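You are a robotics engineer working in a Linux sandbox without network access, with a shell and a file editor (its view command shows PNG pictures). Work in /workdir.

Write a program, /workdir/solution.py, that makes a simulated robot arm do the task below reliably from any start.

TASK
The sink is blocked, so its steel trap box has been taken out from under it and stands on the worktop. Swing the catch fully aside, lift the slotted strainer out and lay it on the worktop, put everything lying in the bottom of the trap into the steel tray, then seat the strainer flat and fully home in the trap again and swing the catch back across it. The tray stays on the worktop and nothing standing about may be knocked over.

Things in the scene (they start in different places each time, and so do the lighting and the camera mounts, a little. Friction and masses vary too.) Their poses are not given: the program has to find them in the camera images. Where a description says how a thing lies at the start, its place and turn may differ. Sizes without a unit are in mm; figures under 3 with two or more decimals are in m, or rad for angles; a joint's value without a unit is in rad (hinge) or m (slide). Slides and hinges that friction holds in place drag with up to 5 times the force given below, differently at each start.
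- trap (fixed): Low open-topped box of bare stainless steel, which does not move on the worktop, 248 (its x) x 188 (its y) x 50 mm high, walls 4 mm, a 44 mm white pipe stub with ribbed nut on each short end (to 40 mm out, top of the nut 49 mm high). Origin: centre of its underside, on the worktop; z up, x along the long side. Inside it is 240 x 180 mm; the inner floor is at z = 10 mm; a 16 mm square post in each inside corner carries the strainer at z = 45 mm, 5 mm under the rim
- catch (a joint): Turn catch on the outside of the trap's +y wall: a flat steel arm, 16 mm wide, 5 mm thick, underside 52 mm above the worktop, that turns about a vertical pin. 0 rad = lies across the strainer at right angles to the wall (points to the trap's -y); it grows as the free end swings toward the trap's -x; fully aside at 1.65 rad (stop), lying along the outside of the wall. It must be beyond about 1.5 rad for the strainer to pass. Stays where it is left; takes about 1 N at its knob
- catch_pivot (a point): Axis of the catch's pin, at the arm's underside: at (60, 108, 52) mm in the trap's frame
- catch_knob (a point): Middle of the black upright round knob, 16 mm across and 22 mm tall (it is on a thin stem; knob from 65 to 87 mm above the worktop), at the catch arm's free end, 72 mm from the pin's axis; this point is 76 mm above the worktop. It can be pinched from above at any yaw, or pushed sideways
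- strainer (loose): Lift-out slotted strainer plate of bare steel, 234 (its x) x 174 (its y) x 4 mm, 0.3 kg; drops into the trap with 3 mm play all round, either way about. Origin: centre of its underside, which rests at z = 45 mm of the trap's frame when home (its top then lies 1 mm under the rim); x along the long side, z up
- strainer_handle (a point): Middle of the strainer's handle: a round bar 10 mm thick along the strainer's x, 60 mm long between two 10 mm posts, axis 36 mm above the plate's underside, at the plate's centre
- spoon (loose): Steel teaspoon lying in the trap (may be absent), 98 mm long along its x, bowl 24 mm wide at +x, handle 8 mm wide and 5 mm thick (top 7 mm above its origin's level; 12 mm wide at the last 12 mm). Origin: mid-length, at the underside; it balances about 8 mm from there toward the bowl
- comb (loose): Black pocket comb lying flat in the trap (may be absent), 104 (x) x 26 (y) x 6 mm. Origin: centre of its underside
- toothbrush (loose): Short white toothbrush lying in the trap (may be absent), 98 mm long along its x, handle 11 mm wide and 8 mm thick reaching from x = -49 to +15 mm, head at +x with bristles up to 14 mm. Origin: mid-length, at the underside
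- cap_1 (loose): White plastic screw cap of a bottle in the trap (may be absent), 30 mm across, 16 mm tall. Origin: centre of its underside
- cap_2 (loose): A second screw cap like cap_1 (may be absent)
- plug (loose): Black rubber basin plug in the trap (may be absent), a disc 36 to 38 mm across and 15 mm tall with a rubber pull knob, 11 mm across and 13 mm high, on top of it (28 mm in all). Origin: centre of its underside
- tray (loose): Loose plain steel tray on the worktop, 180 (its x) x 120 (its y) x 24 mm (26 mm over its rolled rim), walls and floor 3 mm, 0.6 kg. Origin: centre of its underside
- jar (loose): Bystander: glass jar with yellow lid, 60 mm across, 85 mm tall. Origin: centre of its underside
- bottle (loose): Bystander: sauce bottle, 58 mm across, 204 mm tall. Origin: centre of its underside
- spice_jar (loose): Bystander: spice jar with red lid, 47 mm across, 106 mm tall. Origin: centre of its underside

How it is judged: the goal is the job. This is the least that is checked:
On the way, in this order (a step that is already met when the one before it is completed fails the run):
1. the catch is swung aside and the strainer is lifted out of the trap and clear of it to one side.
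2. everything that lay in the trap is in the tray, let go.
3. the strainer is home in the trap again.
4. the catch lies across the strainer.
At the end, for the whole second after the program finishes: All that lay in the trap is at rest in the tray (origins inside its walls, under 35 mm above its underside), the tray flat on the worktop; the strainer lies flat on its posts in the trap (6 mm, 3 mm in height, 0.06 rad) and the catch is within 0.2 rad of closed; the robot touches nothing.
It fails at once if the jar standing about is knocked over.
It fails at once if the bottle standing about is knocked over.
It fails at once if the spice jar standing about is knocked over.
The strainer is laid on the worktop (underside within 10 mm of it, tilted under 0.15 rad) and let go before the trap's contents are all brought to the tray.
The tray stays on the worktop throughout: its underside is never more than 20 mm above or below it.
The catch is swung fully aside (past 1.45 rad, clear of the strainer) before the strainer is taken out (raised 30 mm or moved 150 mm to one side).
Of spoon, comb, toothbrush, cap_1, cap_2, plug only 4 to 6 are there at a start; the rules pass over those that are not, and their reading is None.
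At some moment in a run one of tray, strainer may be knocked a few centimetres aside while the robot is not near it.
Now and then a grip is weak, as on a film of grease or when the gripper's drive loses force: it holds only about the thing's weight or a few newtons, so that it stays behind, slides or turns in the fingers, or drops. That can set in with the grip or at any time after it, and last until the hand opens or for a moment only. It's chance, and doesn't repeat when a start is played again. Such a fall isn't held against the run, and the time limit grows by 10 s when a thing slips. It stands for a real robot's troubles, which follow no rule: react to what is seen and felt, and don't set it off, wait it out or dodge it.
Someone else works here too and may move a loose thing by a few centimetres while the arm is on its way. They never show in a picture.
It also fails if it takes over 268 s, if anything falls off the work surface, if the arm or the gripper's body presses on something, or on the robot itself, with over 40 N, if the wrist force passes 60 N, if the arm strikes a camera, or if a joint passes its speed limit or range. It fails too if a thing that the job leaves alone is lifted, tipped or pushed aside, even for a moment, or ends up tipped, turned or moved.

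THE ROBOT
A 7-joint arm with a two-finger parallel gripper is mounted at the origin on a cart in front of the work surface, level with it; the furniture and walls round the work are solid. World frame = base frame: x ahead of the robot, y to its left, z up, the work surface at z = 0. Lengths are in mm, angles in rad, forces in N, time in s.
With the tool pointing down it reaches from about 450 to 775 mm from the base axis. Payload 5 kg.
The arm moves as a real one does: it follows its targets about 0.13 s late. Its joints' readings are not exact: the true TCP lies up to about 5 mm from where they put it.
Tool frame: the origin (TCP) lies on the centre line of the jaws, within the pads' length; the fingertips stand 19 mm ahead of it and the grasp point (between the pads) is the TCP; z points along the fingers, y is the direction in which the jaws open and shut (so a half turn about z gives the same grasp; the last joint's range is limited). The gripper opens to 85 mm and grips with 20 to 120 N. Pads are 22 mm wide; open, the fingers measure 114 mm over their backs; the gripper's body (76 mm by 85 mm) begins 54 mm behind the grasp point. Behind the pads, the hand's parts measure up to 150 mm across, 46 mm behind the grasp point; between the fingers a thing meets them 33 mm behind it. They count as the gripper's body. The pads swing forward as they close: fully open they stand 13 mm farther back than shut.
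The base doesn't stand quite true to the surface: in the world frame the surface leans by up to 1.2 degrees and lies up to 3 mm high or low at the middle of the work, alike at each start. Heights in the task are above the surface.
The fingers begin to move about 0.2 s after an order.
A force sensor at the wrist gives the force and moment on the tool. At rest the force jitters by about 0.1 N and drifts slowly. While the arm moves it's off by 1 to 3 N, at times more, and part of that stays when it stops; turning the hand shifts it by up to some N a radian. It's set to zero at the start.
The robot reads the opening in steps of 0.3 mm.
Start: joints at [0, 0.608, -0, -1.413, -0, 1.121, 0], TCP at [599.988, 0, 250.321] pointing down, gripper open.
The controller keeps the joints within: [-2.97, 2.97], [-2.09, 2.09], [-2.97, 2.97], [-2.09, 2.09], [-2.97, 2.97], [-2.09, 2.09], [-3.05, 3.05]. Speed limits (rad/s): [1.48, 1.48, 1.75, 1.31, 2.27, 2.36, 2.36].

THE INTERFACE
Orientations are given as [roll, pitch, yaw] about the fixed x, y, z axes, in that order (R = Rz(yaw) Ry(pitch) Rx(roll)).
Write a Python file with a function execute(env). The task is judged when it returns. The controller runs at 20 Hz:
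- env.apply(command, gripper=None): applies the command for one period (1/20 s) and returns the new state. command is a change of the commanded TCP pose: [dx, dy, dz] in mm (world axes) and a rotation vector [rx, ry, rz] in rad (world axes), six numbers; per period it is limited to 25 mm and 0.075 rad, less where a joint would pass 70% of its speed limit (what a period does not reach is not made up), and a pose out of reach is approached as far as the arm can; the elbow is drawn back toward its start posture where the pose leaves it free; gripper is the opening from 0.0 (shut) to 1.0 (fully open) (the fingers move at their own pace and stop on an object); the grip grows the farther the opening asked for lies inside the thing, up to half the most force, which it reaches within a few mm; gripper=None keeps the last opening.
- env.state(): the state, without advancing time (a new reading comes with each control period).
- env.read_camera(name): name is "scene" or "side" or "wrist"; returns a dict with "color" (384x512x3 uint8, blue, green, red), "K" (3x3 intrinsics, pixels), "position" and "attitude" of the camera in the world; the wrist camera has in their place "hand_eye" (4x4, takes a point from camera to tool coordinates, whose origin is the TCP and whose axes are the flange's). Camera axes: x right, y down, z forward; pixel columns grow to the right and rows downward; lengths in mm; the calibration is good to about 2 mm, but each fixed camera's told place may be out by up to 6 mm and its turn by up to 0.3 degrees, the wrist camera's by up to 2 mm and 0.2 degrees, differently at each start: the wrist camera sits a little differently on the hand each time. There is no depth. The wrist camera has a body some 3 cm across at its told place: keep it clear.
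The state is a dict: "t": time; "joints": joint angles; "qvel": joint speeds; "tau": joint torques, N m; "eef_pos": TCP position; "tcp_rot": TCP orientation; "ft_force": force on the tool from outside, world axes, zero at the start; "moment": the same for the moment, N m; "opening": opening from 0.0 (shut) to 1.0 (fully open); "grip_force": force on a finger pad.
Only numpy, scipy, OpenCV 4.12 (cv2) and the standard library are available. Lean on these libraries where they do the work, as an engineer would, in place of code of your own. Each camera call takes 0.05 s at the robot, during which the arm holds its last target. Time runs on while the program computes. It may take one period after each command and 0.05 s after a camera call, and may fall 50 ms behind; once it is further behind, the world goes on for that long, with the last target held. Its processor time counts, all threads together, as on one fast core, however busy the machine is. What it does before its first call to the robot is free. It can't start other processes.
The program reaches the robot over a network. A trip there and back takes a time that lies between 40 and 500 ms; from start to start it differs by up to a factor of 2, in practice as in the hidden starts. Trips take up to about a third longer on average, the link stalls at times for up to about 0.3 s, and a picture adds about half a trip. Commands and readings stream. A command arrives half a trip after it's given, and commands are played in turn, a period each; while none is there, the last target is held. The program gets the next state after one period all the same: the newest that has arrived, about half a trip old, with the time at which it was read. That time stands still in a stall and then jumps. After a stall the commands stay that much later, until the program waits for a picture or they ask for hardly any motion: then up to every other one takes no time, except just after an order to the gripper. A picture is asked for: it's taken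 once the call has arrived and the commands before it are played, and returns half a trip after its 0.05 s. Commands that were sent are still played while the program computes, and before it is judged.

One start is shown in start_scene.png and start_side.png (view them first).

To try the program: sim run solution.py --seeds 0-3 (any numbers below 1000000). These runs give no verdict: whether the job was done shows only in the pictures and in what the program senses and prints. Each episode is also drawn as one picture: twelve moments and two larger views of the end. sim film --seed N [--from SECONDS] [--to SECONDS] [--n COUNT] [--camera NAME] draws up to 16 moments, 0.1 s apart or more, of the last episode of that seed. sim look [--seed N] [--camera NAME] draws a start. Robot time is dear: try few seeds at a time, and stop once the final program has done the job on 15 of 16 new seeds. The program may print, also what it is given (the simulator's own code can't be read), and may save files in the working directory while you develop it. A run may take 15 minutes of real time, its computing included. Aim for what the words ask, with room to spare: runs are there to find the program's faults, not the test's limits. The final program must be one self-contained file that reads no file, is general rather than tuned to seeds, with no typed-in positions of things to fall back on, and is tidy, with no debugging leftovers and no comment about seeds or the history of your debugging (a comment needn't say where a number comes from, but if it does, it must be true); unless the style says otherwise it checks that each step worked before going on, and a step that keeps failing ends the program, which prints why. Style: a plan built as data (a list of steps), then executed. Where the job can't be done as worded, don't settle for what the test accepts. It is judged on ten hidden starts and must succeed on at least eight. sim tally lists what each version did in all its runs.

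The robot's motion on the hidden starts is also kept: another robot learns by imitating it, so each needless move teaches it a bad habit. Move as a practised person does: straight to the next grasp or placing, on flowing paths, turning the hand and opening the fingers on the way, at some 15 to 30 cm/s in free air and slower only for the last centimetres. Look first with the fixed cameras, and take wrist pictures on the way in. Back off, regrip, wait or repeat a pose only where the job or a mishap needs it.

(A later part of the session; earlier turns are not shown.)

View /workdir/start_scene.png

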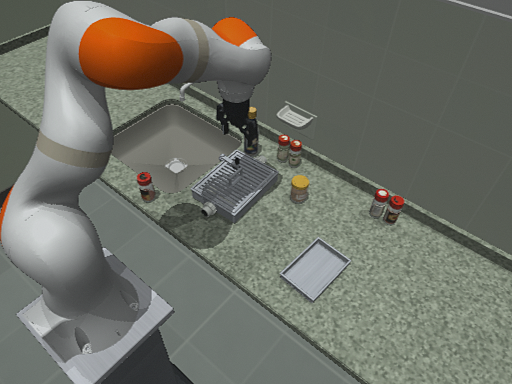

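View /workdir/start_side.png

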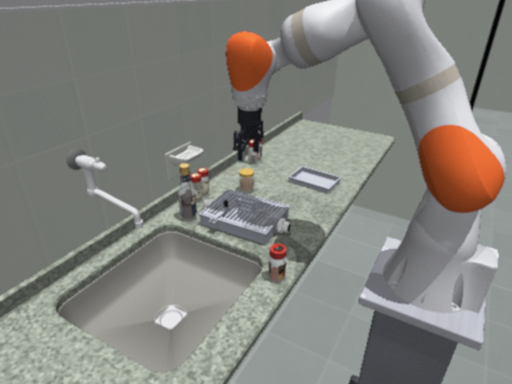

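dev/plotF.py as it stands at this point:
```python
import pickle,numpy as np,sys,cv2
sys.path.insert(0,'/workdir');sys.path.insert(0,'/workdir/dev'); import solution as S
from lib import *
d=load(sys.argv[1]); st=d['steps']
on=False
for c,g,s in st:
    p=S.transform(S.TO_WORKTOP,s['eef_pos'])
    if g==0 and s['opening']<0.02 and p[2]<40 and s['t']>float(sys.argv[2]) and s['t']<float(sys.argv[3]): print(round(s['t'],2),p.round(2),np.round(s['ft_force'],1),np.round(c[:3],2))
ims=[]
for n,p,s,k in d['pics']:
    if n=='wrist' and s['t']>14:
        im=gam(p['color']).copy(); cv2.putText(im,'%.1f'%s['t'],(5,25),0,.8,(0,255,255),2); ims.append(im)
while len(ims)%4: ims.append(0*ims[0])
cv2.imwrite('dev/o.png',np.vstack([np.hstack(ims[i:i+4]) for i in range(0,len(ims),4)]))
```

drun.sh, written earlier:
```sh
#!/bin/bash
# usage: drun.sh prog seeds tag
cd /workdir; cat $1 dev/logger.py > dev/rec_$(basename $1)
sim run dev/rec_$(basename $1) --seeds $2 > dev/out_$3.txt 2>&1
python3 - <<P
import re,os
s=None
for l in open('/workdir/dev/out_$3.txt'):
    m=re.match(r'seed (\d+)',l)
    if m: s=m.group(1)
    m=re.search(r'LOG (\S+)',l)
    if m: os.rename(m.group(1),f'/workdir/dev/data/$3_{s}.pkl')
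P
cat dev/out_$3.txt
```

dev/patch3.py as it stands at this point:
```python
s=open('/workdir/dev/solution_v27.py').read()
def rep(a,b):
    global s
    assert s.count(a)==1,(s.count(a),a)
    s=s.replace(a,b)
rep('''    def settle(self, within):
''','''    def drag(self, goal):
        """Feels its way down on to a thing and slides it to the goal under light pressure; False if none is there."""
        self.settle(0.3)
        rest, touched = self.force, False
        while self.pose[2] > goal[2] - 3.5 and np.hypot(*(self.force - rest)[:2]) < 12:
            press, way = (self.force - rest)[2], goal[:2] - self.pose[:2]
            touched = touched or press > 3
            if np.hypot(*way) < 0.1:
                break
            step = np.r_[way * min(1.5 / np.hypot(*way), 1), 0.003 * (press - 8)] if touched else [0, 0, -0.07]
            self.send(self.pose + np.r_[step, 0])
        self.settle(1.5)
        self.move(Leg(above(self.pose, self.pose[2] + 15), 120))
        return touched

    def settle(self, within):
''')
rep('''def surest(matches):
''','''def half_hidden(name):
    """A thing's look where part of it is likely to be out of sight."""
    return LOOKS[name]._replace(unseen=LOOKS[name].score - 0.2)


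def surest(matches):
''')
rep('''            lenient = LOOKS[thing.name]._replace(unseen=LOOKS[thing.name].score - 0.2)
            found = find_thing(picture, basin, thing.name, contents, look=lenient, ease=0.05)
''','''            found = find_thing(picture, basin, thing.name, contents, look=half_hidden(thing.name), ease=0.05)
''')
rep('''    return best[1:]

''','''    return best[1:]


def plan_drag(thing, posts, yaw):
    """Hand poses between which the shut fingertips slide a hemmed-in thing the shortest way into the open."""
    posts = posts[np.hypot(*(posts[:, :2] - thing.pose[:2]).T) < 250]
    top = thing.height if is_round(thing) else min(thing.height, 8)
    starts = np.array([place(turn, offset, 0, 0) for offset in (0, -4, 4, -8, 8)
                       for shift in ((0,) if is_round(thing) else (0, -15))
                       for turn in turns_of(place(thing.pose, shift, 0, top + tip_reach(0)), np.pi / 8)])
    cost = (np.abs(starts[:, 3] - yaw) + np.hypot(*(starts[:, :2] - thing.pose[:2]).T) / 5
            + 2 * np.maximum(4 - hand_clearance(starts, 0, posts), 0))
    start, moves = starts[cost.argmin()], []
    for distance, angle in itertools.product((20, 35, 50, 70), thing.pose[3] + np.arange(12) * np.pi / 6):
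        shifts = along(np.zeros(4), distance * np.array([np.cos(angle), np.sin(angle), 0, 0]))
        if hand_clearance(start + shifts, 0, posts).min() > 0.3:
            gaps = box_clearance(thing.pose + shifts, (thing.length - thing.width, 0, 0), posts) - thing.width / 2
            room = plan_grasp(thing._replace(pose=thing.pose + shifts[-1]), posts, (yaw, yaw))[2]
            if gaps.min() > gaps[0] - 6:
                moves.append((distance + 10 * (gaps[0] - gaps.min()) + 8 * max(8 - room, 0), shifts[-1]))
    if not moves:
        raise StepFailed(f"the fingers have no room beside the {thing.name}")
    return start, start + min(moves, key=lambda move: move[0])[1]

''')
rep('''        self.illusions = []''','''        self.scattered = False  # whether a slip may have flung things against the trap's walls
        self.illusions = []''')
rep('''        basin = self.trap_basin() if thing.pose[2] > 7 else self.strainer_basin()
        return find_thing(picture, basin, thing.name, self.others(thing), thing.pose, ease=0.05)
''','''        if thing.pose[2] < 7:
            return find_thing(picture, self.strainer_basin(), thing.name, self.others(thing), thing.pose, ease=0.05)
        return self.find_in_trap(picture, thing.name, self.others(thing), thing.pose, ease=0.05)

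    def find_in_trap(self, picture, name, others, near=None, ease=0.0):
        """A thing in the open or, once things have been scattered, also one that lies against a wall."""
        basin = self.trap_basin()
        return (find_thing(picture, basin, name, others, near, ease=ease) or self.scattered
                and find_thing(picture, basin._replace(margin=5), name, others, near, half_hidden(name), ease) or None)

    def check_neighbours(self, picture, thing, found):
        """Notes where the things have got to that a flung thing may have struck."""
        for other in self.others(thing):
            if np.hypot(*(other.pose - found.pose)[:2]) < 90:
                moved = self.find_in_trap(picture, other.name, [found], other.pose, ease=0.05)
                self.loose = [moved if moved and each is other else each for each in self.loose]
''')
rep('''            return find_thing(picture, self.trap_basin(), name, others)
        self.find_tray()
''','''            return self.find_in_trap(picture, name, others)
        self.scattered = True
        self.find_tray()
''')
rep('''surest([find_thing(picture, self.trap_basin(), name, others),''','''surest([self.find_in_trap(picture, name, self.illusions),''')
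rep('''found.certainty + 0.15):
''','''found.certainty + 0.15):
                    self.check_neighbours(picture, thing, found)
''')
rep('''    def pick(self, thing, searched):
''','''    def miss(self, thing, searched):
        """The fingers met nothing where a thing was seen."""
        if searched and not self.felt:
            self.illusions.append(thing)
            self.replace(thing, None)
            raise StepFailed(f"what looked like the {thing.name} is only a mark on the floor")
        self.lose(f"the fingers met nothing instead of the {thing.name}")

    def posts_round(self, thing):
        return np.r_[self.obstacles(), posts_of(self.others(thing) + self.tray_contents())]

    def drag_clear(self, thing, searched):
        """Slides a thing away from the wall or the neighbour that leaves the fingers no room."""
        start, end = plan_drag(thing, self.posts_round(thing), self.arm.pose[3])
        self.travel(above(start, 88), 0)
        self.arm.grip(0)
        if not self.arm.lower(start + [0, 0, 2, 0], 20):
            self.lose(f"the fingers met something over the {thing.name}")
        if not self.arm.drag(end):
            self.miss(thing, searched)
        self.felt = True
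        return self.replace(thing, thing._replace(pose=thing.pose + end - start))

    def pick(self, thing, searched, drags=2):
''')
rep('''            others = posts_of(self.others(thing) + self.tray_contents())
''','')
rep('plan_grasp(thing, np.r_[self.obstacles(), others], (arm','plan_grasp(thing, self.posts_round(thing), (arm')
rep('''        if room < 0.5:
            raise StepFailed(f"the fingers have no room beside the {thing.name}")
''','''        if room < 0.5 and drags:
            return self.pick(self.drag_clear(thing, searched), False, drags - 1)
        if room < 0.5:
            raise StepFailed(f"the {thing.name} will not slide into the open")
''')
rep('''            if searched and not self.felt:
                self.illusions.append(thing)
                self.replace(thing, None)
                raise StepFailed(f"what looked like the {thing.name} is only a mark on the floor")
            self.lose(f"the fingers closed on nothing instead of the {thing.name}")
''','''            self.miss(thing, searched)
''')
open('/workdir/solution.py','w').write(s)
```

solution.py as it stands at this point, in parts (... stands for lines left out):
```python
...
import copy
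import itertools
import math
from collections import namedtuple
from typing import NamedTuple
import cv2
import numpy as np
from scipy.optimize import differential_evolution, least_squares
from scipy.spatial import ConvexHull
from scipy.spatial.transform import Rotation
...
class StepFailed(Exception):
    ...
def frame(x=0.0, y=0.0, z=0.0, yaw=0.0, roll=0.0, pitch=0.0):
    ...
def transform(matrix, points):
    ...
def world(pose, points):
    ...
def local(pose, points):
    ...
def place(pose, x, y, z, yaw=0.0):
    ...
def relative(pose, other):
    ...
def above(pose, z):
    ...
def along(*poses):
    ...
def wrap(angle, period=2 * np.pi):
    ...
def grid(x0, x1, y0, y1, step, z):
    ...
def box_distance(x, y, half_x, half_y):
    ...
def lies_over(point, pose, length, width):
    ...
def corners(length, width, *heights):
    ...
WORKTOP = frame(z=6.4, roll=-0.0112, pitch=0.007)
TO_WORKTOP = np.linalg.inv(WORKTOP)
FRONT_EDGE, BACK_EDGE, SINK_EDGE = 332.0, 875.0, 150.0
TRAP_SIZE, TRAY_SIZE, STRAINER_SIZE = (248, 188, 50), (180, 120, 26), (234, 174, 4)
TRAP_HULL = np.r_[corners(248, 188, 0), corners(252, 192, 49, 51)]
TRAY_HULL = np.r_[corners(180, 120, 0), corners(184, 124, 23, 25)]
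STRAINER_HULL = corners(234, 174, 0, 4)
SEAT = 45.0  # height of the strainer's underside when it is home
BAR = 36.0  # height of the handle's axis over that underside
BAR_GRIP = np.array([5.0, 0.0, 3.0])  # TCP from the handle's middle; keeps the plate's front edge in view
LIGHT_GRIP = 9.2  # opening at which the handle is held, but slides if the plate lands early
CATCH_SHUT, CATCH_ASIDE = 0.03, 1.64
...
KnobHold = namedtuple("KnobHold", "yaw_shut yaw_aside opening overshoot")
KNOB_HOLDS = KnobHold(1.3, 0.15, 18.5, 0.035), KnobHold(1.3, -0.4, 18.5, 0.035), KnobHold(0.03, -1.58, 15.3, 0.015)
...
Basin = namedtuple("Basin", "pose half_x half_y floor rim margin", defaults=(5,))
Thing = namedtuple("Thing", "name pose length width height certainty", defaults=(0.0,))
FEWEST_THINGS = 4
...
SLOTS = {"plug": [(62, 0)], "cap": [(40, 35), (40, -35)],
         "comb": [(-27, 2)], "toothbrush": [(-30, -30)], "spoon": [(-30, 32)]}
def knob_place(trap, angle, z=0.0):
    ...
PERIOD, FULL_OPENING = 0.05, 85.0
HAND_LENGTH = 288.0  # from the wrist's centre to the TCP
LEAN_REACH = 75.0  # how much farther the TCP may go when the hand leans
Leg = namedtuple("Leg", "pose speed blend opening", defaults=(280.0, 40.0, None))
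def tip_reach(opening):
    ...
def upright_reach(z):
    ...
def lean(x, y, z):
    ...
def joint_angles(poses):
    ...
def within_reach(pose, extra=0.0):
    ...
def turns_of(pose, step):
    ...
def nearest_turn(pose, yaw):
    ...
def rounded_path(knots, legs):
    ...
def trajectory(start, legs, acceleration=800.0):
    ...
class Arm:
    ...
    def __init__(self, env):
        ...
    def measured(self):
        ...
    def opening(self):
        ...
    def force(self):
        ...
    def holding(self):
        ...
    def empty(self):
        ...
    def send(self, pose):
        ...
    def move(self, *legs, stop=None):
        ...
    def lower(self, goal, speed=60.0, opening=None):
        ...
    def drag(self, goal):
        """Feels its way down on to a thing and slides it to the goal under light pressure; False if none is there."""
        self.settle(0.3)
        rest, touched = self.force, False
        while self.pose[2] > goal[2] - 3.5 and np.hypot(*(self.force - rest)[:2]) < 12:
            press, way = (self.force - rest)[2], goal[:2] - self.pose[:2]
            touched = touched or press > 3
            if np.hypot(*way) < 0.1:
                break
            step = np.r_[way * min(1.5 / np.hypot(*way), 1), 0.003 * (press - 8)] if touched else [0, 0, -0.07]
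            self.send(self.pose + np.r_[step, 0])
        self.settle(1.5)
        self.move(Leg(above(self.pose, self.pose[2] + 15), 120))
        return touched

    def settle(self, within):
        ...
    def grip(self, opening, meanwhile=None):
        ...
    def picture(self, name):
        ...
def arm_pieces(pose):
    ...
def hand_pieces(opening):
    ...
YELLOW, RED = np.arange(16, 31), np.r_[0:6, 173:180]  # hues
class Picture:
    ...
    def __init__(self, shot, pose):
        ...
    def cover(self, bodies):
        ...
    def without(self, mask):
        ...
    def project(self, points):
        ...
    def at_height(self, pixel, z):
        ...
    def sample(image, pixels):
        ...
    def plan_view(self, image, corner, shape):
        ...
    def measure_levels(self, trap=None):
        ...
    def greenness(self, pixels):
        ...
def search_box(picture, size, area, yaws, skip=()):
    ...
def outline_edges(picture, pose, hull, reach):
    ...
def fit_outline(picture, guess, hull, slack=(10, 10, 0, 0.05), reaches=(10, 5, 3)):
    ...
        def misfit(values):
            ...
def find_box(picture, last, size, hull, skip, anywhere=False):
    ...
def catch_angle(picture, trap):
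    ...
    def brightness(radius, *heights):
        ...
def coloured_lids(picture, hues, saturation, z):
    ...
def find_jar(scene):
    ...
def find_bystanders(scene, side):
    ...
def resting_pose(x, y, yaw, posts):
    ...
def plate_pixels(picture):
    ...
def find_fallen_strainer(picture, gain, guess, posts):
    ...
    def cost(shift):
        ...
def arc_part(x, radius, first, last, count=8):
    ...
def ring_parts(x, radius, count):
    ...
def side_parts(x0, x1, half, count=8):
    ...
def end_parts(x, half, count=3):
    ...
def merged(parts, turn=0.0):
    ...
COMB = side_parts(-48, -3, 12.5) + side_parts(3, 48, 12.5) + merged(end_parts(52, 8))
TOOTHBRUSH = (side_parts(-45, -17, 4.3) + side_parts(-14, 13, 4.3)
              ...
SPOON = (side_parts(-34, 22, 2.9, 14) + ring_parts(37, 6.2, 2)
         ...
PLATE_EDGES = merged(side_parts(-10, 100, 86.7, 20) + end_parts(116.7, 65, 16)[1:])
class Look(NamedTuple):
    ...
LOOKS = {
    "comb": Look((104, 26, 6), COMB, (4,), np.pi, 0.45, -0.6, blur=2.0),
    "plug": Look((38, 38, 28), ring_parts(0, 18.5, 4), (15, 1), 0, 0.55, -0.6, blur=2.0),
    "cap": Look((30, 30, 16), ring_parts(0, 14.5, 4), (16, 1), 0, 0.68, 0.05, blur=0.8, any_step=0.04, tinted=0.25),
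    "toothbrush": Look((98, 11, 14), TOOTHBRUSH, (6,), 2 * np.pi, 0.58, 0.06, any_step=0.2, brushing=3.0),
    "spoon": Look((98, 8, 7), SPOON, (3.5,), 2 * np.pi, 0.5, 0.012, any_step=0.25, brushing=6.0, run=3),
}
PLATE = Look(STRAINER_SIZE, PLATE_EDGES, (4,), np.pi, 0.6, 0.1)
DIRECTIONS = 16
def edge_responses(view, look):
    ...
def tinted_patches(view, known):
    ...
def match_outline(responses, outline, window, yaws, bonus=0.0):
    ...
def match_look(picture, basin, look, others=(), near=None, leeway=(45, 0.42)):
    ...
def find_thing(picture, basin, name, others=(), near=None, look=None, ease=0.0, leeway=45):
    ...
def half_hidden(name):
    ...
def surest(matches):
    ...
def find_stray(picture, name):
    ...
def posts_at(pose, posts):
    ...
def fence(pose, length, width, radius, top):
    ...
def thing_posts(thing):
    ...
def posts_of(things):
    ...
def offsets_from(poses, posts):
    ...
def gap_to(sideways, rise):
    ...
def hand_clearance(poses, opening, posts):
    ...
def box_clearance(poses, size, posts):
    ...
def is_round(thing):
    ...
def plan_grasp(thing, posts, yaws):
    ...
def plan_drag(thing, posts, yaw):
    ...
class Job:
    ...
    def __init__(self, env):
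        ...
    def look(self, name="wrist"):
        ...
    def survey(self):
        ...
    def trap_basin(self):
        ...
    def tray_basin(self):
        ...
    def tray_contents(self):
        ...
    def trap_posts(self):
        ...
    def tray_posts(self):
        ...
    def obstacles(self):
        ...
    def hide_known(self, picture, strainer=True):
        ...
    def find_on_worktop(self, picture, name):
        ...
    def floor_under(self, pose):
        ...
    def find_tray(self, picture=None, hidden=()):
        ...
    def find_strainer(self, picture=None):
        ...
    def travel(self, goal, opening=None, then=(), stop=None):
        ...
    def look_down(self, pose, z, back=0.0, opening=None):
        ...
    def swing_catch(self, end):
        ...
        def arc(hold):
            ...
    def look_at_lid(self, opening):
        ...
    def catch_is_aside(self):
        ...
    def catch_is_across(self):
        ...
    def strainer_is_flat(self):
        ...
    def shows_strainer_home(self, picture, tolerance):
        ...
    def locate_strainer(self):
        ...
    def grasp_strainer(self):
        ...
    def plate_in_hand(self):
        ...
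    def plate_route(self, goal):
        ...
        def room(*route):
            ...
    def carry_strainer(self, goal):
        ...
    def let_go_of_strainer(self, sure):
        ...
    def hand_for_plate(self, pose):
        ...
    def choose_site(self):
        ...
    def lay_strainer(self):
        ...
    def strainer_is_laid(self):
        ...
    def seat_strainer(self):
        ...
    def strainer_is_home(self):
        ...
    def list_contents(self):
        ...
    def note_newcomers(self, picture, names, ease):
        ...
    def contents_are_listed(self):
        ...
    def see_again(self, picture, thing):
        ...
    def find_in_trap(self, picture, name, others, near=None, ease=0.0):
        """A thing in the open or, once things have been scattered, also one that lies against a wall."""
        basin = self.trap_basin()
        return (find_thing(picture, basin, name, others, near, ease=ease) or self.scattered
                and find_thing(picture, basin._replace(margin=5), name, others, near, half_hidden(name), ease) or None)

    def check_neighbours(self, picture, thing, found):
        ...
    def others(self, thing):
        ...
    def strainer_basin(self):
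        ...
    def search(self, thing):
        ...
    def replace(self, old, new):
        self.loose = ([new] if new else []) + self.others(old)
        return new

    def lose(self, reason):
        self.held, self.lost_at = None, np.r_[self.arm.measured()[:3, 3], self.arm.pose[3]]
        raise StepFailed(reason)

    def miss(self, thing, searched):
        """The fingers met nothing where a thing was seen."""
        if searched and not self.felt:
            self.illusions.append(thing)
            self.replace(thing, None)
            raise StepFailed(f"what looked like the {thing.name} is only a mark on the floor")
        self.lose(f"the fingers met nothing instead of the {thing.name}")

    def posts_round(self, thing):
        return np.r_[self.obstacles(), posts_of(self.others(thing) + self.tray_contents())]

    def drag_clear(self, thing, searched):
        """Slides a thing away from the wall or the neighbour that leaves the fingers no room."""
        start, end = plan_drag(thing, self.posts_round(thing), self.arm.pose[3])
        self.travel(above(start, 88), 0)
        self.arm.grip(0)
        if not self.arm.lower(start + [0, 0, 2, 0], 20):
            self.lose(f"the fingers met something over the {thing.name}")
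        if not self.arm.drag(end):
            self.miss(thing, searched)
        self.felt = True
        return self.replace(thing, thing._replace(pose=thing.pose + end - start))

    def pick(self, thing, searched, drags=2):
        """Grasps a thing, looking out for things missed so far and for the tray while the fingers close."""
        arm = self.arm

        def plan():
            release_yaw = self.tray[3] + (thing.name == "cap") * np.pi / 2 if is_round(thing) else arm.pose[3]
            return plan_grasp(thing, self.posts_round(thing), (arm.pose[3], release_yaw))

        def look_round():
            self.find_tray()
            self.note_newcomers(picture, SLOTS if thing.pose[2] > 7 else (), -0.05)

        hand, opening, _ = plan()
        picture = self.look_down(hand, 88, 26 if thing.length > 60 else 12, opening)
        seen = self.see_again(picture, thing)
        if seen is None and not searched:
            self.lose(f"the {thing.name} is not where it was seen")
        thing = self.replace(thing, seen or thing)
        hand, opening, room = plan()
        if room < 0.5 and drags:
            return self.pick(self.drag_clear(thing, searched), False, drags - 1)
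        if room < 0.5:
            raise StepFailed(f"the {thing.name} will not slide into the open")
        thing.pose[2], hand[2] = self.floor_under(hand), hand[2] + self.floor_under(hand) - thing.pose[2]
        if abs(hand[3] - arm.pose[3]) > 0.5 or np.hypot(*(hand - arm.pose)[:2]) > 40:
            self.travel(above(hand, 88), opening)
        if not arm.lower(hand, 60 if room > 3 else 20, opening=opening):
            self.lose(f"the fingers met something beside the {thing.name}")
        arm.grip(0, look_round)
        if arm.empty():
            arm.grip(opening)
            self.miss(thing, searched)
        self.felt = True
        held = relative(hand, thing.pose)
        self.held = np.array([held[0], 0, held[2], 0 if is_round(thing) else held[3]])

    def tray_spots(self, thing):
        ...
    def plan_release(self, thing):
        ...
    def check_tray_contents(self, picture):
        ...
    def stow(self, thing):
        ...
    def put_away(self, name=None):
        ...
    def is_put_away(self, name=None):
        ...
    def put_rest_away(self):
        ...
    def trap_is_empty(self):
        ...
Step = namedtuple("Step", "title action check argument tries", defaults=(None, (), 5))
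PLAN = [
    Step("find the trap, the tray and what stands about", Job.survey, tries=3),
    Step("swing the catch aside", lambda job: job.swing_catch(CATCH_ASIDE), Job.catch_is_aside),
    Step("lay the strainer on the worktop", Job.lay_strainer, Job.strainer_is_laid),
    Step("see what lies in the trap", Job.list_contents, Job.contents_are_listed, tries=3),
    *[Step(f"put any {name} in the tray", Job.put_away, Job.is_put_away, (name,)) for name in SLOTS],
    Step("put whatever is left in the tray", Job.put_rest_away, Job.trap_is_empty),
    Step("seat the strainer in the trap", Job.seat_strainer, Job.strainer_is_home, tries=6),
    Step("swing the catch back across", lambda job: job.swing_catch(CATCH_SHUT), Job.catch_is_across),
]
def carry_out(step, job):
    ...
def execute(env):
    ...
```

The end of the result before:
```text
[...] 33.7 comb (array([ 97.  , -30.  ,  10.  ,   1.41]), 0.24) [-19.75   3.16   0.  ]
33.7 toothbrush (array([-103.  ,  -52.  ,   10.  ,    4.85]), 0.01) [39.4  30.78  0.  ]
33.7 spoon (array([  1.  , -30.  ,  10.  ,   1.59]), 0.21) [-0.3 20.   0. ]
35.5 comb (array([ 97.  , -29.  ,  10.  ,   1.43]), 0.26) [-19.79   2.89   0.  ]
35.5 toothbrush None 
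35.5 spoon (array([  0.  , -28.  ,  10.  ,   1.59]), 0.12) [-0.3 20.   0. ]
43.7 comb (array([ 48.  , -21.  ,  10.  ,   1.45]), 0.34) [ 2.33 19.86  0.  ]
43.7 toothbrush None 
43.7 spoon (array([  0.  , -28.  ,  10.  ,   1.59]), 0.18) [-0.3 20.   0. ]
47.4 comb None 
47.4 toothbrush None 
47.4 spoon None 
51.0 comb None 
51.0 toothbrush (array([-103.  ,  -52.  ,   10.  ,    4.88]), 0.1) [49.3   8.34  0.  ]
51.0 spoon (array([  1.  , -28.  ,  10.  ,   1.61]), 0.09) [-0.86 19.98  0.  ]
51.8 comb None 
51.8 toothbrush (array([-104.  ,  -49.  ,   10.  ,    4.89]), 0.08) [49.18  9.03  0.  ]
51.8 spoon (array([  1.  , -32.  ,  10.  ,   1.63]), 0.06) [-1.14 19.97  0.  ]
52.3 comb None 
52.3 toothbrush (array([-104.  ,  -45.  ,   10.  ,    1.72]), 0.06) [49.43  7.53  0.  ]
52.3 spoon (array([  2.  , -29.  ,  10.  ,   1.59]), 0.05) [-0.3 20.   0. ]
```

```bash
cd /workdir; python3 - <<'E'
s=open('dev/patch3.py').read()
s=s.replace("surest([self.find_in_trap(picture, name, self.illusions),","surest([self.find_in_trap(picture, name, others),")
s=s.replace("        self.scattered = True\n","        self.scattered |= lies_over(hand, self.trap, *TRAP_SIZE[:2])\n")
s=s.replace('''        if searched and not self.felt:
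            self.illusions.append(thing)
            self.replace(thing, None)
            raise StepFailed(f"what looked like the {thing.name} is only a mark on the floor")
        self.lose(f"the fingers met nothing''','''        self.illusions += [thing] if searched else []
        if searched and not self.felt:
            self.replace(thing, None)
            raise StepFailed(f"what looked like the {thing.name} is only a mark on the floor")
        self.lose(f"the fingers met nothing''')
open('dev/patch3.py','w').write(s)
E
python3 dev/patch3.py; cat dev/evds.py; cat dev/mkds.py
```

```text
from lib import *
sys.path.insert(0,'/workdir');import solution as S
import multiprocessing as mp
D=[(tag,pic(S,rec),trap,[S.Thing(*t) for t in T]) for tag,rec,trap,T in load('ds')]
rank=dict(comb=0,plug=0,cap=1,toothbrush=2,spoon=2)
def ev(a):
    n,look=a;tp=[];fp=[];er=[]
    for tag,p,trap,T in D:
        b=S.Basin(trap,120,90,10,52)
        for t in T:
            if t.name!=n: continue
            pts=np.concatenate(look.outline);vis=np.mean(~np.isnan(p.sample(p.grey,p.project(S.world(t.pose,np.c_[pts[:,:2]*1.1,np.full(len(pts),8)]))[None])))
            if vis<.95: continue
            sc,th=S.match_look(p,b,look,[o for o in T if o is not t],t.pose,(12,.2));tp.append((round(float(sc),2),f'{tag}@{p.t:.0f}'));er.append(np.hypot(*(th-t.pose)[:2]))
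        mask=[t._replace(width=t.width+4,length=t.length+4) if t.name==n else t for t in T if rank[t.name]<=rank[n]]
        sc,th=S.match_look(p,b,look,mask);fp.append((round(float(sc),2),f'{tag}@{p.t:.0f}'))
    tp.sort();fp.sort(reverse=True)
    return len(tp),[t[0] for t in tp[:6]],[t[1] for t in tp[:2]],[t[0] for t in fp[:5]],fp[0][1],np.sort(er)[::-1][:3].round()
def run(C):
    for c,r in zip(C,mp.Pool(4).map(ev,[c[1:] for c in C])): print(c[:2],*r)
from lib import *
import io,contextlib,os
sys.path.insert(0,'/workdir');import solution as S
from ds import GT
GT[14]['spoon']=(74,-33,1.62);GT[11]['spoon']=(73,-35,1.64);GT[22]['toothbrush']=(-71,-31,1.57)
def job(r):
    P={}
    for x in r['pics'][:3]: P[x[0]]=x
    class E:
        def state(s): return P['wrist'][2]
        def read_camera(s,n): return P[n][1]
    j=S.Job(E());j.survey();return j
D=[]
for tag in sys.argv[1:]:
    r=load(tag);j=job(r);T=None
    grips=[]
    for (c0,g0,s0),(c,g,s) in zip(r['steps'],r['steps'][1:]):
        l=S.local(j.trap,s['eef_pos'])
        if g==0 and g0>0 and abs(l[0])<120 and abs(l[1])<90 and l[2]<65: grips.append((s['t'],l))
    for rec in r['pics']:
        if rec[0]!='wrist': continue
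        l=S.local(j.trap,rec[2]['eef_pos'])
        if rec[2]['t']<9 or abs(l[0])>125 or abs(l[1])>100 or rec[2]['opening']<.2 or 140<l[2]<155: continue
        p=pic(S,rec);p.levels=j.levels['wrist']
        if T is None:
            if tag.startswith('ex'): T=[S.Thing(m.rstrip('2'),S.place(j.trap,x,y,10,a),*S.LOOKS[m.rstrip('2')].size) for m,(x,y,a) in GT[int(tag.split('_')[1])].items()]
            else:
                with contextlib.redirect_stdout(io.StringIO()):
                    for names in (("comb", "plug", "cap"), ("cap", "toothbrush", "spoon")): j.note_newcomers(p,names)
                T=j.loose
                if tag=='b_6': T=[t for t in T if t.name!='cap']+[S.Thing('cap',S.place(j.trap,x,y,10),30,30,16) for x,y in((-1,49),(66,52))]
            print(tag,[(t.name,S.relative(j.trap,t.pose)[[0,1,3]].round(1).tolist()) for t in T])
        gone=[t for t in T if any(tt<rec[2]['t'] and np.hypot(*(ll-S.local(j.trap,t.pose[:3]))[:2])<20 for tt,ll in grips)]
        unsure=[t for t in gone if any(tt>rec[2]['t'] and np.hypot(*(ll-S.local(j.trap,t.pose[:3]))[:2])<20 for tt,ll in grips)]
        D.append((tag,rec,j.trap,[tuple(t) for t in T if not any(t is g for g in gone) or any(t is g for g in unsure)]))
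pickle.dump(D,open('data/ds.pkl','wb'));print(len(D))
```

```bash
cd /workdir/dev; cat > evwall.py <<'E'
from evds import *
def ev2(n):
    fp=[]
    for tag,p,trap,T in D:
        if p.hand[2]<150 and hash(tag)%2: continue
        b=S.Basin(trap,120,90,10,52,5)
        mask=[t._replace(width=t.width+4,length=t.length+4) if t.name==n else t for t in T]
        t=S.find_thing(p,b,n,mask,None,S.half_hidden(n),ease=1); fp.append((round(float(t.certainty),2),f'{tag}@{p.t:.0f}',int(p.hand[2]),S.relative(trap,t.pose)[:2].round().tolist()))
    fp.sort(reverse=True); return n,len(fp),sum(f[0]>0 for f in fp),fp[:5]
for r in mp.Pool(5).map(ev2,list(S.LOOKS)): print(*r)
E
python3 evwall.py
```

```text
comb 47 0 [(-0.11, 'b_2@13', 164, [62.0, 81.0]), (-0.12, 'ex3_11@15', 165, [112.0, -33.0]), (-0.12, 'b_6@24', 87, [-81.0, -36.0]), (-0.15, 'ex3_14@14', 165, [-115.0, -83.0]), (-0.15, 'b_5@12', 164, [-113.0, -86.0])]
plug 47 0 [(-0.11, 'ex3_7@16', 85, [68.0, 51.0]), (-0.11, 'ex3_22@14', 85, [67.0, 52.0]), (-0.12, 'b_1@46', 88, [-46.0, 11.0]), (-0.12, 'b_1@38', 88, [30.0, 23.0]), (-0.13, 'b_5@12', 164, [113.0, -82.0])]
cap 47 0 [(-0.03, 'b_5@12', 164, [-43.0, 75.0]), (-0.07, 'b_6@24', 87, [87.0, -74.0]), (-0.11, 'b_6@31', 87, [-31.0, -72.0]), (-0.13, 'b_7@29', 87, [46.0, -49.0]), (-0.14, 'ex3_7@18', 85, [-108.0, -50.0])]
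toothbrush 47 0 [(-0.0, 'b_7@15', 88, [-112.0, 47.0]), (-0.03, 'ex3_7@18', 85, [-112.0, 38.0]), (-0.04, 'ex3_22@14', 85, [-112.0, -15.0]), (-0.08, 'ex3_7@17', 85, [109.0, -57.0]), (-0.08, 'ex3_19@14', 165, [3.0, -85.0])]
spoon 47 0 [(-0.03, 'b_6@24', 87, [114.0, -51.0]), (-0.04, 'ex3_22@14', 85, [-112.0, -21.0]), (-0.08, 'b_7@15', 88, [-114.0, 41.0]), (-0.08, 'b_6@31', 87, [113.0, 44.0]), (-0.09, 'ex3_19@14', 165, [12.0, -85.0])]
```

```bash
cd /workdir; python3 - <<'E'
s=open('dev/patch3.py').read()
a=s.index("    def miss(self"); b=s.index("    def posts_round")
s=s[:a]+s[b:]
s=s.replace('''        if not self.arm.drag(end):
            self.miss(thing, searched)
''','''        if not self.arm.drag(end):
            self.illusions.append(thing)
            self.lose(f"the fingertips felt nothing where the {thing.name} was seen")
''').replace("drag_clear(self, thing, searched)","drag_clear(self, thing)").replace("self.drag_clear(thing, searched)","self.drag_clear(thing)")
a=s.index("rep('''            if searched and not self.felt:"); b=s.index("open('/workdir/solution.py','w')")
s=s[:a]+s[b:]
open('dev/patch3.py','w').write(s)
E
python3 dev/patch3.py
cat > dev/t_nb.py <<'E'

# ---- development test: shove a thing behind the program's back, as if it had been flung ----
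def _mess(job):
    arm=job.arm
    print([(t.name,relative(job.trap,t.pose).round(2)) for t in job.loose])
    by={t.name:t for t in job.loose}; sp=relative(job.trap,by['spoon'].pose)
    t=by[WHICH]; r=relative(job.trap,t.pose); z=10+min(t.height,8)+tip_reach(0)
    if WHICH=='comb':
        side=np.sign(sp[0]-r[0]); start=place(job.trap,r[0],r[1],z,0); end=place(job.trap,sp[0]-side*8,r[1]+5,z,0)
    else:
        side=np.sign(r[0]); start=place(job.trap,r[0]-side*6,r[1],z,0); end=place(job.trap,side*(120-9-6),0,z,0)
    job.travel(above(start,88),0); arm.grip(0); arm.lower(start+[0,0,2,0],20)
    print('drag',t.name,arm.drag(end))
    job.travel(above(nearest_turn(t.pose,arm.pose[3]),70),0)
    job.felt=True; job.lost_at=arm.pose.copy()
PLAN=PLAN[:4]+[Step("mess",_mess,tries=1)]+[s for s in PLAN[6:9] if WHICH=='comb' or 'spoon' in s.title]
E
(cat solution.py; echo "WHICH='comb'"; cat dev/t_nb.py) > dev/tw.py; dev/drun.sh dev/tw.py 208 s
(cat solution.py; echo "WHICH='spoon'"; cat dev/t_nb.py) > dev/tw.py; dev/drun.sh dev/tw.py 209 s
python3 dev/plotF.py s_208 0 0; mv dev/o.png dev/o2.png; python3 dev/plotF.py s_209 0 0
```

```text
seed 208: ran (47.17 s, 0.76 s of it while the program computed)
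  peaks (forces smoothed over 0.04 s; joint_speed as a share of its limit): {'wrist_N': 24.87, 'joint_speed': 0.56}; upsets: ['tray knocked at 27.2 s']
  printed:
    0.4 s, done: find the trap, the tray and what stands about
    5.4 s, done: swing the catch aside
    10.8 s, done: lay the strainer on the worktop
    14.0 s, done: see what lies in the trap
    [('cap', array([ 2., 54., 10.,  0.])), ('plug', array([-64.,  53.,  10.,   0.])), ('comb', array([ 66.  , -32.  ,  10.  ,   1.68])), ('cap', array([68., 55., 10.,  0.])), ('spoon', array([-75. , -33. ,  10. ,   1.4]))]
    drag comb True
    24.8 s, done: mess
    LOG /workdir/dev/data/r_7862.pkl
    38.7 s, done: put any comb in the tray
    38.7 s, done: put any toothbrush in the tray
    45.8 s, done: put any spoon in the tray
    LOG /workdir/dev/data/r_7862.pkl
seed 208 drawn, picture: /workdir/pics/film_99_208.png
1 run
seed 209: ran (39.57 s, 0.73 s of it while the program computed)
  peaks (forces smoothed over 0.04 s; joint_speed as a share of its limit): {'wrist_N': 13.17, 'joint_speed': 0.52}
  printed:
    0.4 s, done: find the trap, the tray and what stands about
    5.5 s, done: swing the catch aside
    11.1 s, done: lay the strainer on the worktop
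    14.0 s, done: see what lies in the trap
    [('comb', array([ -3.  , -30.  ,  10.  ,   1.68])), ('cap', array([67., 55., 10.,  0.])), ('plug', array([ 0., 54., 10.,  0.])), ('spoon', array([ 64. , -37. ,  10. ,   1.4])), ('cap', array([-68.,  49.,  10.,   0.])), ('toothbrush', array([-74.  , -31.  ,  10.  ,   1.43]))]
    drag spoon True
    22.6 s, done: mess
    38.2 s, done: put any spoon in the tray
    LOG /workdir/dev/data/r_7891.pkl
seed 209 drawn, picture: /workdir/pics/film_100_209.png
1 run
```

View /workdir/dev/o2.png

View /workdir/dev/o.png

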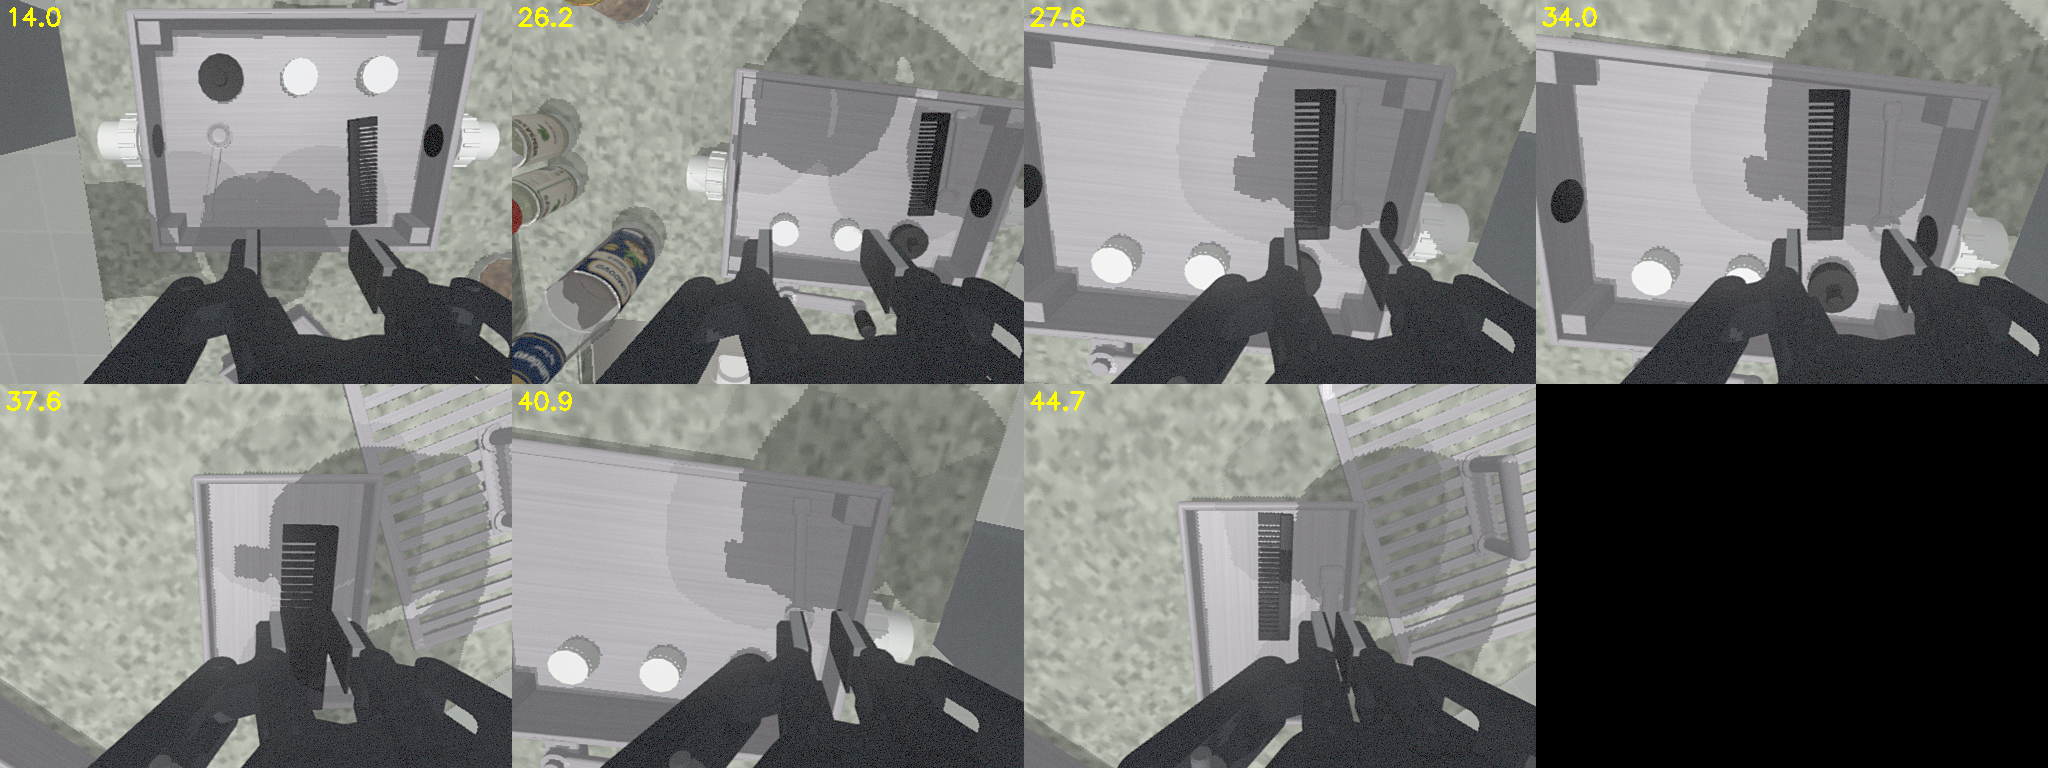

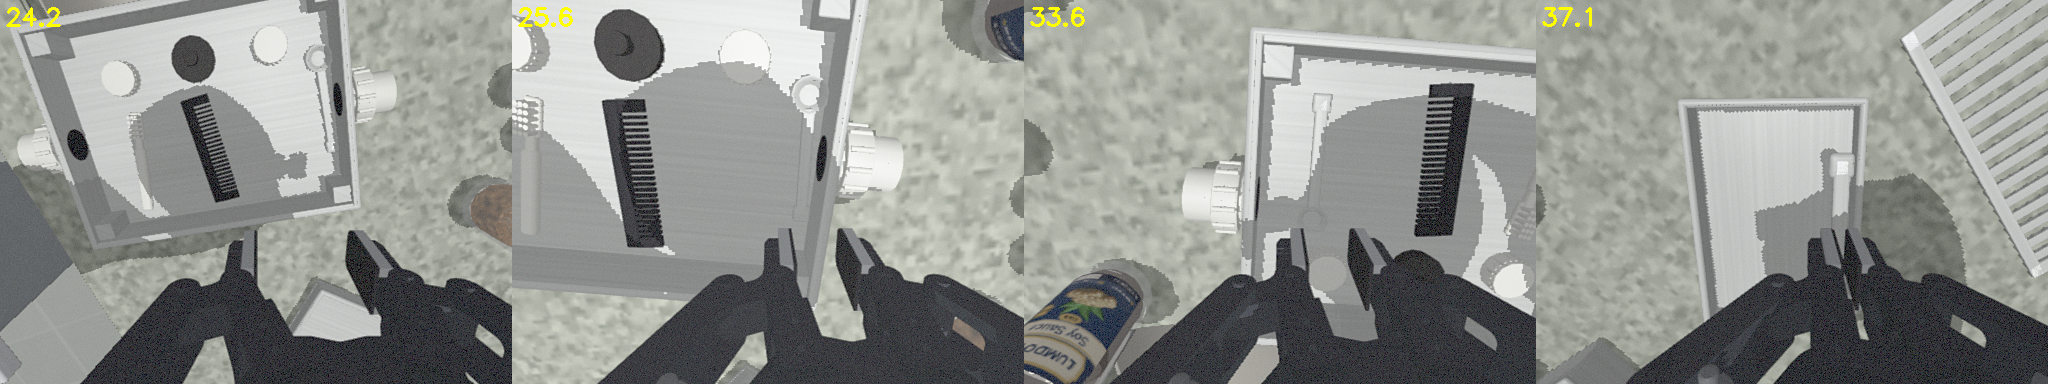

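```bash
cd /workdir; python3 - <<'E'
s=open('dev/patch3.py').read()
a=s.index("        self.settle(0.3)"); b=s.index("        self.move(Leg(above(self.pose, self.pose[2] + 15), 120))")
s=s[:a]+'''        self.settle(0.5)
        rest, then, touched = self.force, None, False
        while not touched and self.pose[2] > goal[2] - 4:
            step, then = 0.2 * (self.state["t"] != then), self.state["t"]  # none on a stale reading
            self.send(above(self.pose, self.pose[2] - step))
            touched = (self.force - rest)[2] > 3
        if touched:
            self.send(above(self.pose, self.measured()[2, 3] - 0.3))
            for _ in range(100):
                force, way = self.force - rest, goal[:2] - self.pose[:2]
                if np.hypot(*way) < 0.1 or np.hypot(*force[:2]) > 12:
                    break
                slide = way * min(1.5 / np.hypot(*way), 1) * (force[2] > 4)
                self.send(self.pose + np.r_[slide, 0.003 * (force[2] - 8), 0])
            self.settle(1.5)
'''+s[b:]
s=s.replace("self.arm.lower(start + [0, 0, 2, 0], 20)","self.arm.lower(start + [0, 0, 15 if is_round(thing) else 9, 0], 40)")
s=s.replace('''        return (find_thing(picture, basin, name, others, near, ease=ease) or self.scattered
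                and find_thing(picture, basin._replace(margin=5), name, others, near, half_hidden(name), ease) or None)
''','''        found = find_thing(picture, basin, name, others, near, ease=ease)
        if found or not self.scattered:
            return found
        return find_thing(picture, basin._replace(margin=5), name, others, near, half_hidden(name), ease)
''')
open('dev/patch3.py','w').write(s)
E
python3 dev/patch3.py; diff dev/solution_v27.py solution.py; awk 'length>120' solution.py
(cat solution.py; echo "WHICH='comb'"; cat dev/t_nb.py) > dev/tw.py; dev/drun.sh dev/tw.py 208 s; python3 dev/plotF.py s_208 29 36 | tail -60 | awk 'NR%2'
```

```text
289a290,309
>     def drag(self, goal):
>         """Feels its way down on to a thing and slides it to the goal under light pressure; False if none is there."""
>         self.settle(0.5)
>         rest, then, touched = self.force, None, False
>         while not touched and self.pose[2] > goal[2] - 4:
>             step, then = 0.2 * (self.state["t"] != then), self.state["t"]  # none on a stale reading
>             self.send(above(self.pose, self.pose[2] - step))
>             touched = (self.force - rest)[2] > 3
>         if touched:
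>             self.send(above(self.pose, self.measured()[2, 3] - 0.3))
>             for _ in range(100):
>                 force, way = self.force - rest, goal[:2] - self.pose[:2]
>                 if np.hypot(*way) < 0.1 or np.hypot(*force[:2]) > 12:
>                     break
>                 slide = way * min(1.5 / np.hypot(*way), 1) * (force[2] > 4)
>                 self.send(self.pose + np.r_[slide, 0.003 * (force[2] - 8), 0])
>             self.settle(1.5)
>         self.move(Leg(above(self.pose, self.pose[2] + 15), 120))
>         return touched
> 
763a784,788
> def half_hidden(name):
>     """A thing's look where part of it is likely to be out of sight."""
>     return LOOKS[name]._replace(unseen=LOOKS[name].score - 0.2)
> 
> 
869a895,916
> def plan_drag(thing, posts, yaw):
>     """Hand poses between which the shut fingertips slide a hemmed-in thing the shortest way into the open."""
>     posts = posts[np.hypot(*(posts[:, :2] - thing.pose[:2]).T) < 250]
>     top = thing.height if is_round(thing) else min(thing.height, 8)
>     starts = np.array([place(turn, offset, 0, 0) for offset in (0, -4, 4, -8, 8)
>                        for shift in ((0,) if is_round(thing) else (0, -15))
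>                        for turn in turns_of(place(thing.pose, shift, 0, top + tip_reach(0)), np.pi / 8)])
>     cost = (np.abs(starts[:, 3] - yaw) + np.hypot(*(starts[:, :2] - thing.pose[:2]).T) / 5
>             + 2 * np.maximum(4 - hand_clearance(starts, 0, posts), 0))
>     start, moves = starts[cost.argmin()], []
>     for distance, angle in itertools.product((20, 35, 50, 70), thing.pose[3] + np.arange(12) * np.pi / 6):
>         shifts = along(np.zeros(4), distance * np.array([np.cos(angle), np.sin(angle), 0, 0]))
>         if hand_clearance(start + shifts, 0, posts).min() > 0.3:
>             gaps = box_clearance(thing.pose + shifts, (thing.length - thing.width, 0, 0), posts) - thing.width / 2
>             room = plan_grasp(thing._replace(pose=thing.pose + shifts[-1]), posts, (yaw, yaw))[2]
>             if gaps.min() > gaps[0] - 6:
>                 moves.append((distance + 10 * (gaps[0] - gaps.min()) + 8 * max(8 - room, 0), shifts[-1]))
>     if not moves:
>         raise StepFailed(f"the fingers have no room beside the {thing.name}")
>     return start, start + min(moves, key=lambda move: move[0])[1]
> 
> 
888a936
>         self.scattered = False  # whether a slip may have flung things against the trap's walls
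1269,1270c1317,1334
<         basin = self.trap_basin() if thing.pose[2] > 7 else self.strainer_basin()
<         return find_thing(picture, basin, thing.name, self.others(thing), thing.pose, ease=0.05)
---
>         if thing.pose[2] < 7:
>             return find_thing(picture, self.strainer_basin(), thing.name, self.others(thing), thing.pose, ease=0.05)
>         return self.find_in_trap(picture, thing.name, self.others(thing), thing.pose, ease=0.05)
> 
>     def find_in_trap(self, picture, name, others, near=None, ease=0.0):
>         """A thing in the open or, once things have been scattered, also one that lies against a wall."""
>         basin = self.trap_basin()
>         found = find_thing(picture, basin, name, others, near, ease=ease)
>         if found or not self.scattered:
>             return found
>         return find_thing(picture, basin._replace(margin=5), name, others, near, half_hidden(name), ease)
> 
>     def check_neighbours(self, picture, thing, found):
>         """Notes where the things have got to that a flung thing may have struck."""
>         for other in self.others(thing):
>             if np.hypot(*(other.pose - found.pose)[:2]) < 90:
>                 moved = self.find_in_trap(picture, other.name, [found], other.pose, ease=0.05)
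>                 self.loose = [moved if moved and each is other else each for each in self.loose]
1283c1347,1348
<             return find_thing(picture, self.trap_basin(), name, others)
---
>             return self.find_in_trap(picture, name, others)
>         self.scattered |= lies_over(hand, self.trap, *TRAP_SIZE[:2])
1297c1362
<                 found = surest([find_thing(picture, self.trap_basin(), name, others),
---
>                 found = surest([self.find_in_trap(picture, name, others),
1301a1367
>                     self.check_neighbours(picture, thing, found)
1320c1386,1402
<     def pick(self, thing, searched):
---
>     def posts_round(self, thing):
>         return np.r_[self.obstacles(), posts_of(self.others(thing) + self.tray_contents())]
> 
>     def drag_clear(self, thing):
>         """Slides a thing away from the wall or the neighbour that leaves the fingers no room."""
>         start, end = plan_drag(thing, self.posts_round(thing), self.arm.pose[3])
>         self.travel(above(start, 88), 0)
>         self.arm.grip(0)
>         if not self.arm.lower(start + [0, 0, 15 if is_round(thing) else 9, 0], 40):
>             self.lose(f"the fingers met something over the {thing.name}")
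>         if not self.arm.drag(end):
>             self.illusions.append(thing)
>             self.lose(f"the fingertips felt nothing where the {thing.name} was seen")
>         self.felt = True
>         return self.replace(thing, thing._replace(pose=thing.pose + end - start))
> 
>     def pick(self, thing, searched, drags=2):
1325d1406
<             others = posts_of(self.others(thing) + self.tray_contents())
1327c1408
<             return plan_grasp(thing, np.r_[self.obstacles(), others], (arm.pose[3], release_yaw))
---
>             return plan_grasp(thing, self.posts_round(thing), (arm.pose[3], release_yaw))
1339a1421,1422
>         if room < 0.5 and drags:
>             return self.pick(self.drag_clear(thing), False, drags - 1)
1341c1424
<             raise StepFailed(f"the fingers have no room beside the {thing.name}")
---
>             raise StepFailed(f"the {thing.name} will not slide into the open")
1404,1405c1487
<             lenient = LOOKS[thing.name]._replace(unseen=LOOKS[thing.name].score - 0.2)
<             found = find_thing(picture, basin, thing.name, contents, look=lenient, ease=0.05)
---
>             found = find_thing(picture, basin, thing.name, contents, look=half_hidden(thing.name), ease=0.05)
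seed 208: stopped at 31.51 s: the force at the wrist passed 60 N (31.51 s, 0.57 s of it while the program computed)
  peaks (forces smoothed over 0.04 s; joint_speed as a share of its limit): {'wrist_N': 60.28, 'joint_speed': 0.56}; upsets: ['tray knocked at 27.2 s']
  printed:
    0.4 s, done: find the trap, the tray and what stands about
    5.4 s, done: swing the catch aside
    10.8 s, done: lay the strainer on the worktop
    13.9 s, done: see what lies in the trap
    [('cap', array([ 2., 54., 10.,  0.])), ('plug', array([-64.,  53.,  10.,   0.])), ('comb', array([ 66.  , -32.  ,  10.  ,   1.68])), ('cap', array([68., 55., 10.,  0.])), ('spoon', array([-75. , -32. ,  10. ,   1.4]))]
    drag comb True
    24.0 s, done: mess
    LOG /workdir/dev/data/r_7957.pkl
    LOG /workdir/dev/data/r_7957.pkl
seed 208 drawn, picture: /workdir/pics/film_101_208.png
1 run
29.78 [469.79 -84.94  39.91] [-0.1  0.5  0.4] [-0.  -0.  -0.2]
29.88 [469.78 -84.95  39.51] [-0.1  0.8  0.4] [-0.  -0.  -0.2]
29.98 [469.79 -84.94  39.11] [-0.1  0.8  0.2] [-0.  -0.  -0.2]
29.98 [469.79 -84.94  39.11] [-0.1  0.8  0.2] [0. 0. 0.]
29.98 [469.79 -84.94  39.11] [-0.1  0.8  0.2] [0. 0. 0.]
30.28 [469.78 -84.94  37.96] [-0.1  0.6  0.3] [-0.  -0.  -0.2]
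30.38 [469.79 -84.94  37.72] [-0.1  0.6  0.2] [-0.  -0.  -0.2]
30.48 [469.79 -84.95  37.63] [-0.2  0.7  0.2] [-0.  -0.  -0.2]
30.58 [469.79 -84.94  37.56] [-0.3  0.5  0.2] [-0.  -0.  -0.2]
30.68 [469.79 -84.94  37.28] [-0.4  0.7  0.5] [-0.  -0.  -0.2]
30.78 [469.79 -84.95  36.9 ] [-0.4  0.6  0.2] [-0.  -0.  -0.2]
30.88 [469.8  -84.95  36.51] [-0.3  0.4  0.2] [-0.  -0.  -0.2]
30.98 [469.78 -84.94  36.11] [-0.5  0.4  0.5] [-0.  -0.  -0.2]
31.08 [469.79 -84.94  35.71] [-0.4  0.6  0.3] [-0.  -0.  -0.2]
31.18 [469.79 -84.95  35.31] [-0.3  0.6  3.1] [-0.  -0.  -0.2]
31.28 [469.85 -84.95  35.16] [-4.4  1.8 24.6] [0.01 0.01 1.32]
31.38 [469.9  -84.96  35.03] [-8.4  2.8 42.9] [ 1.38 -0.58  0.07]
```

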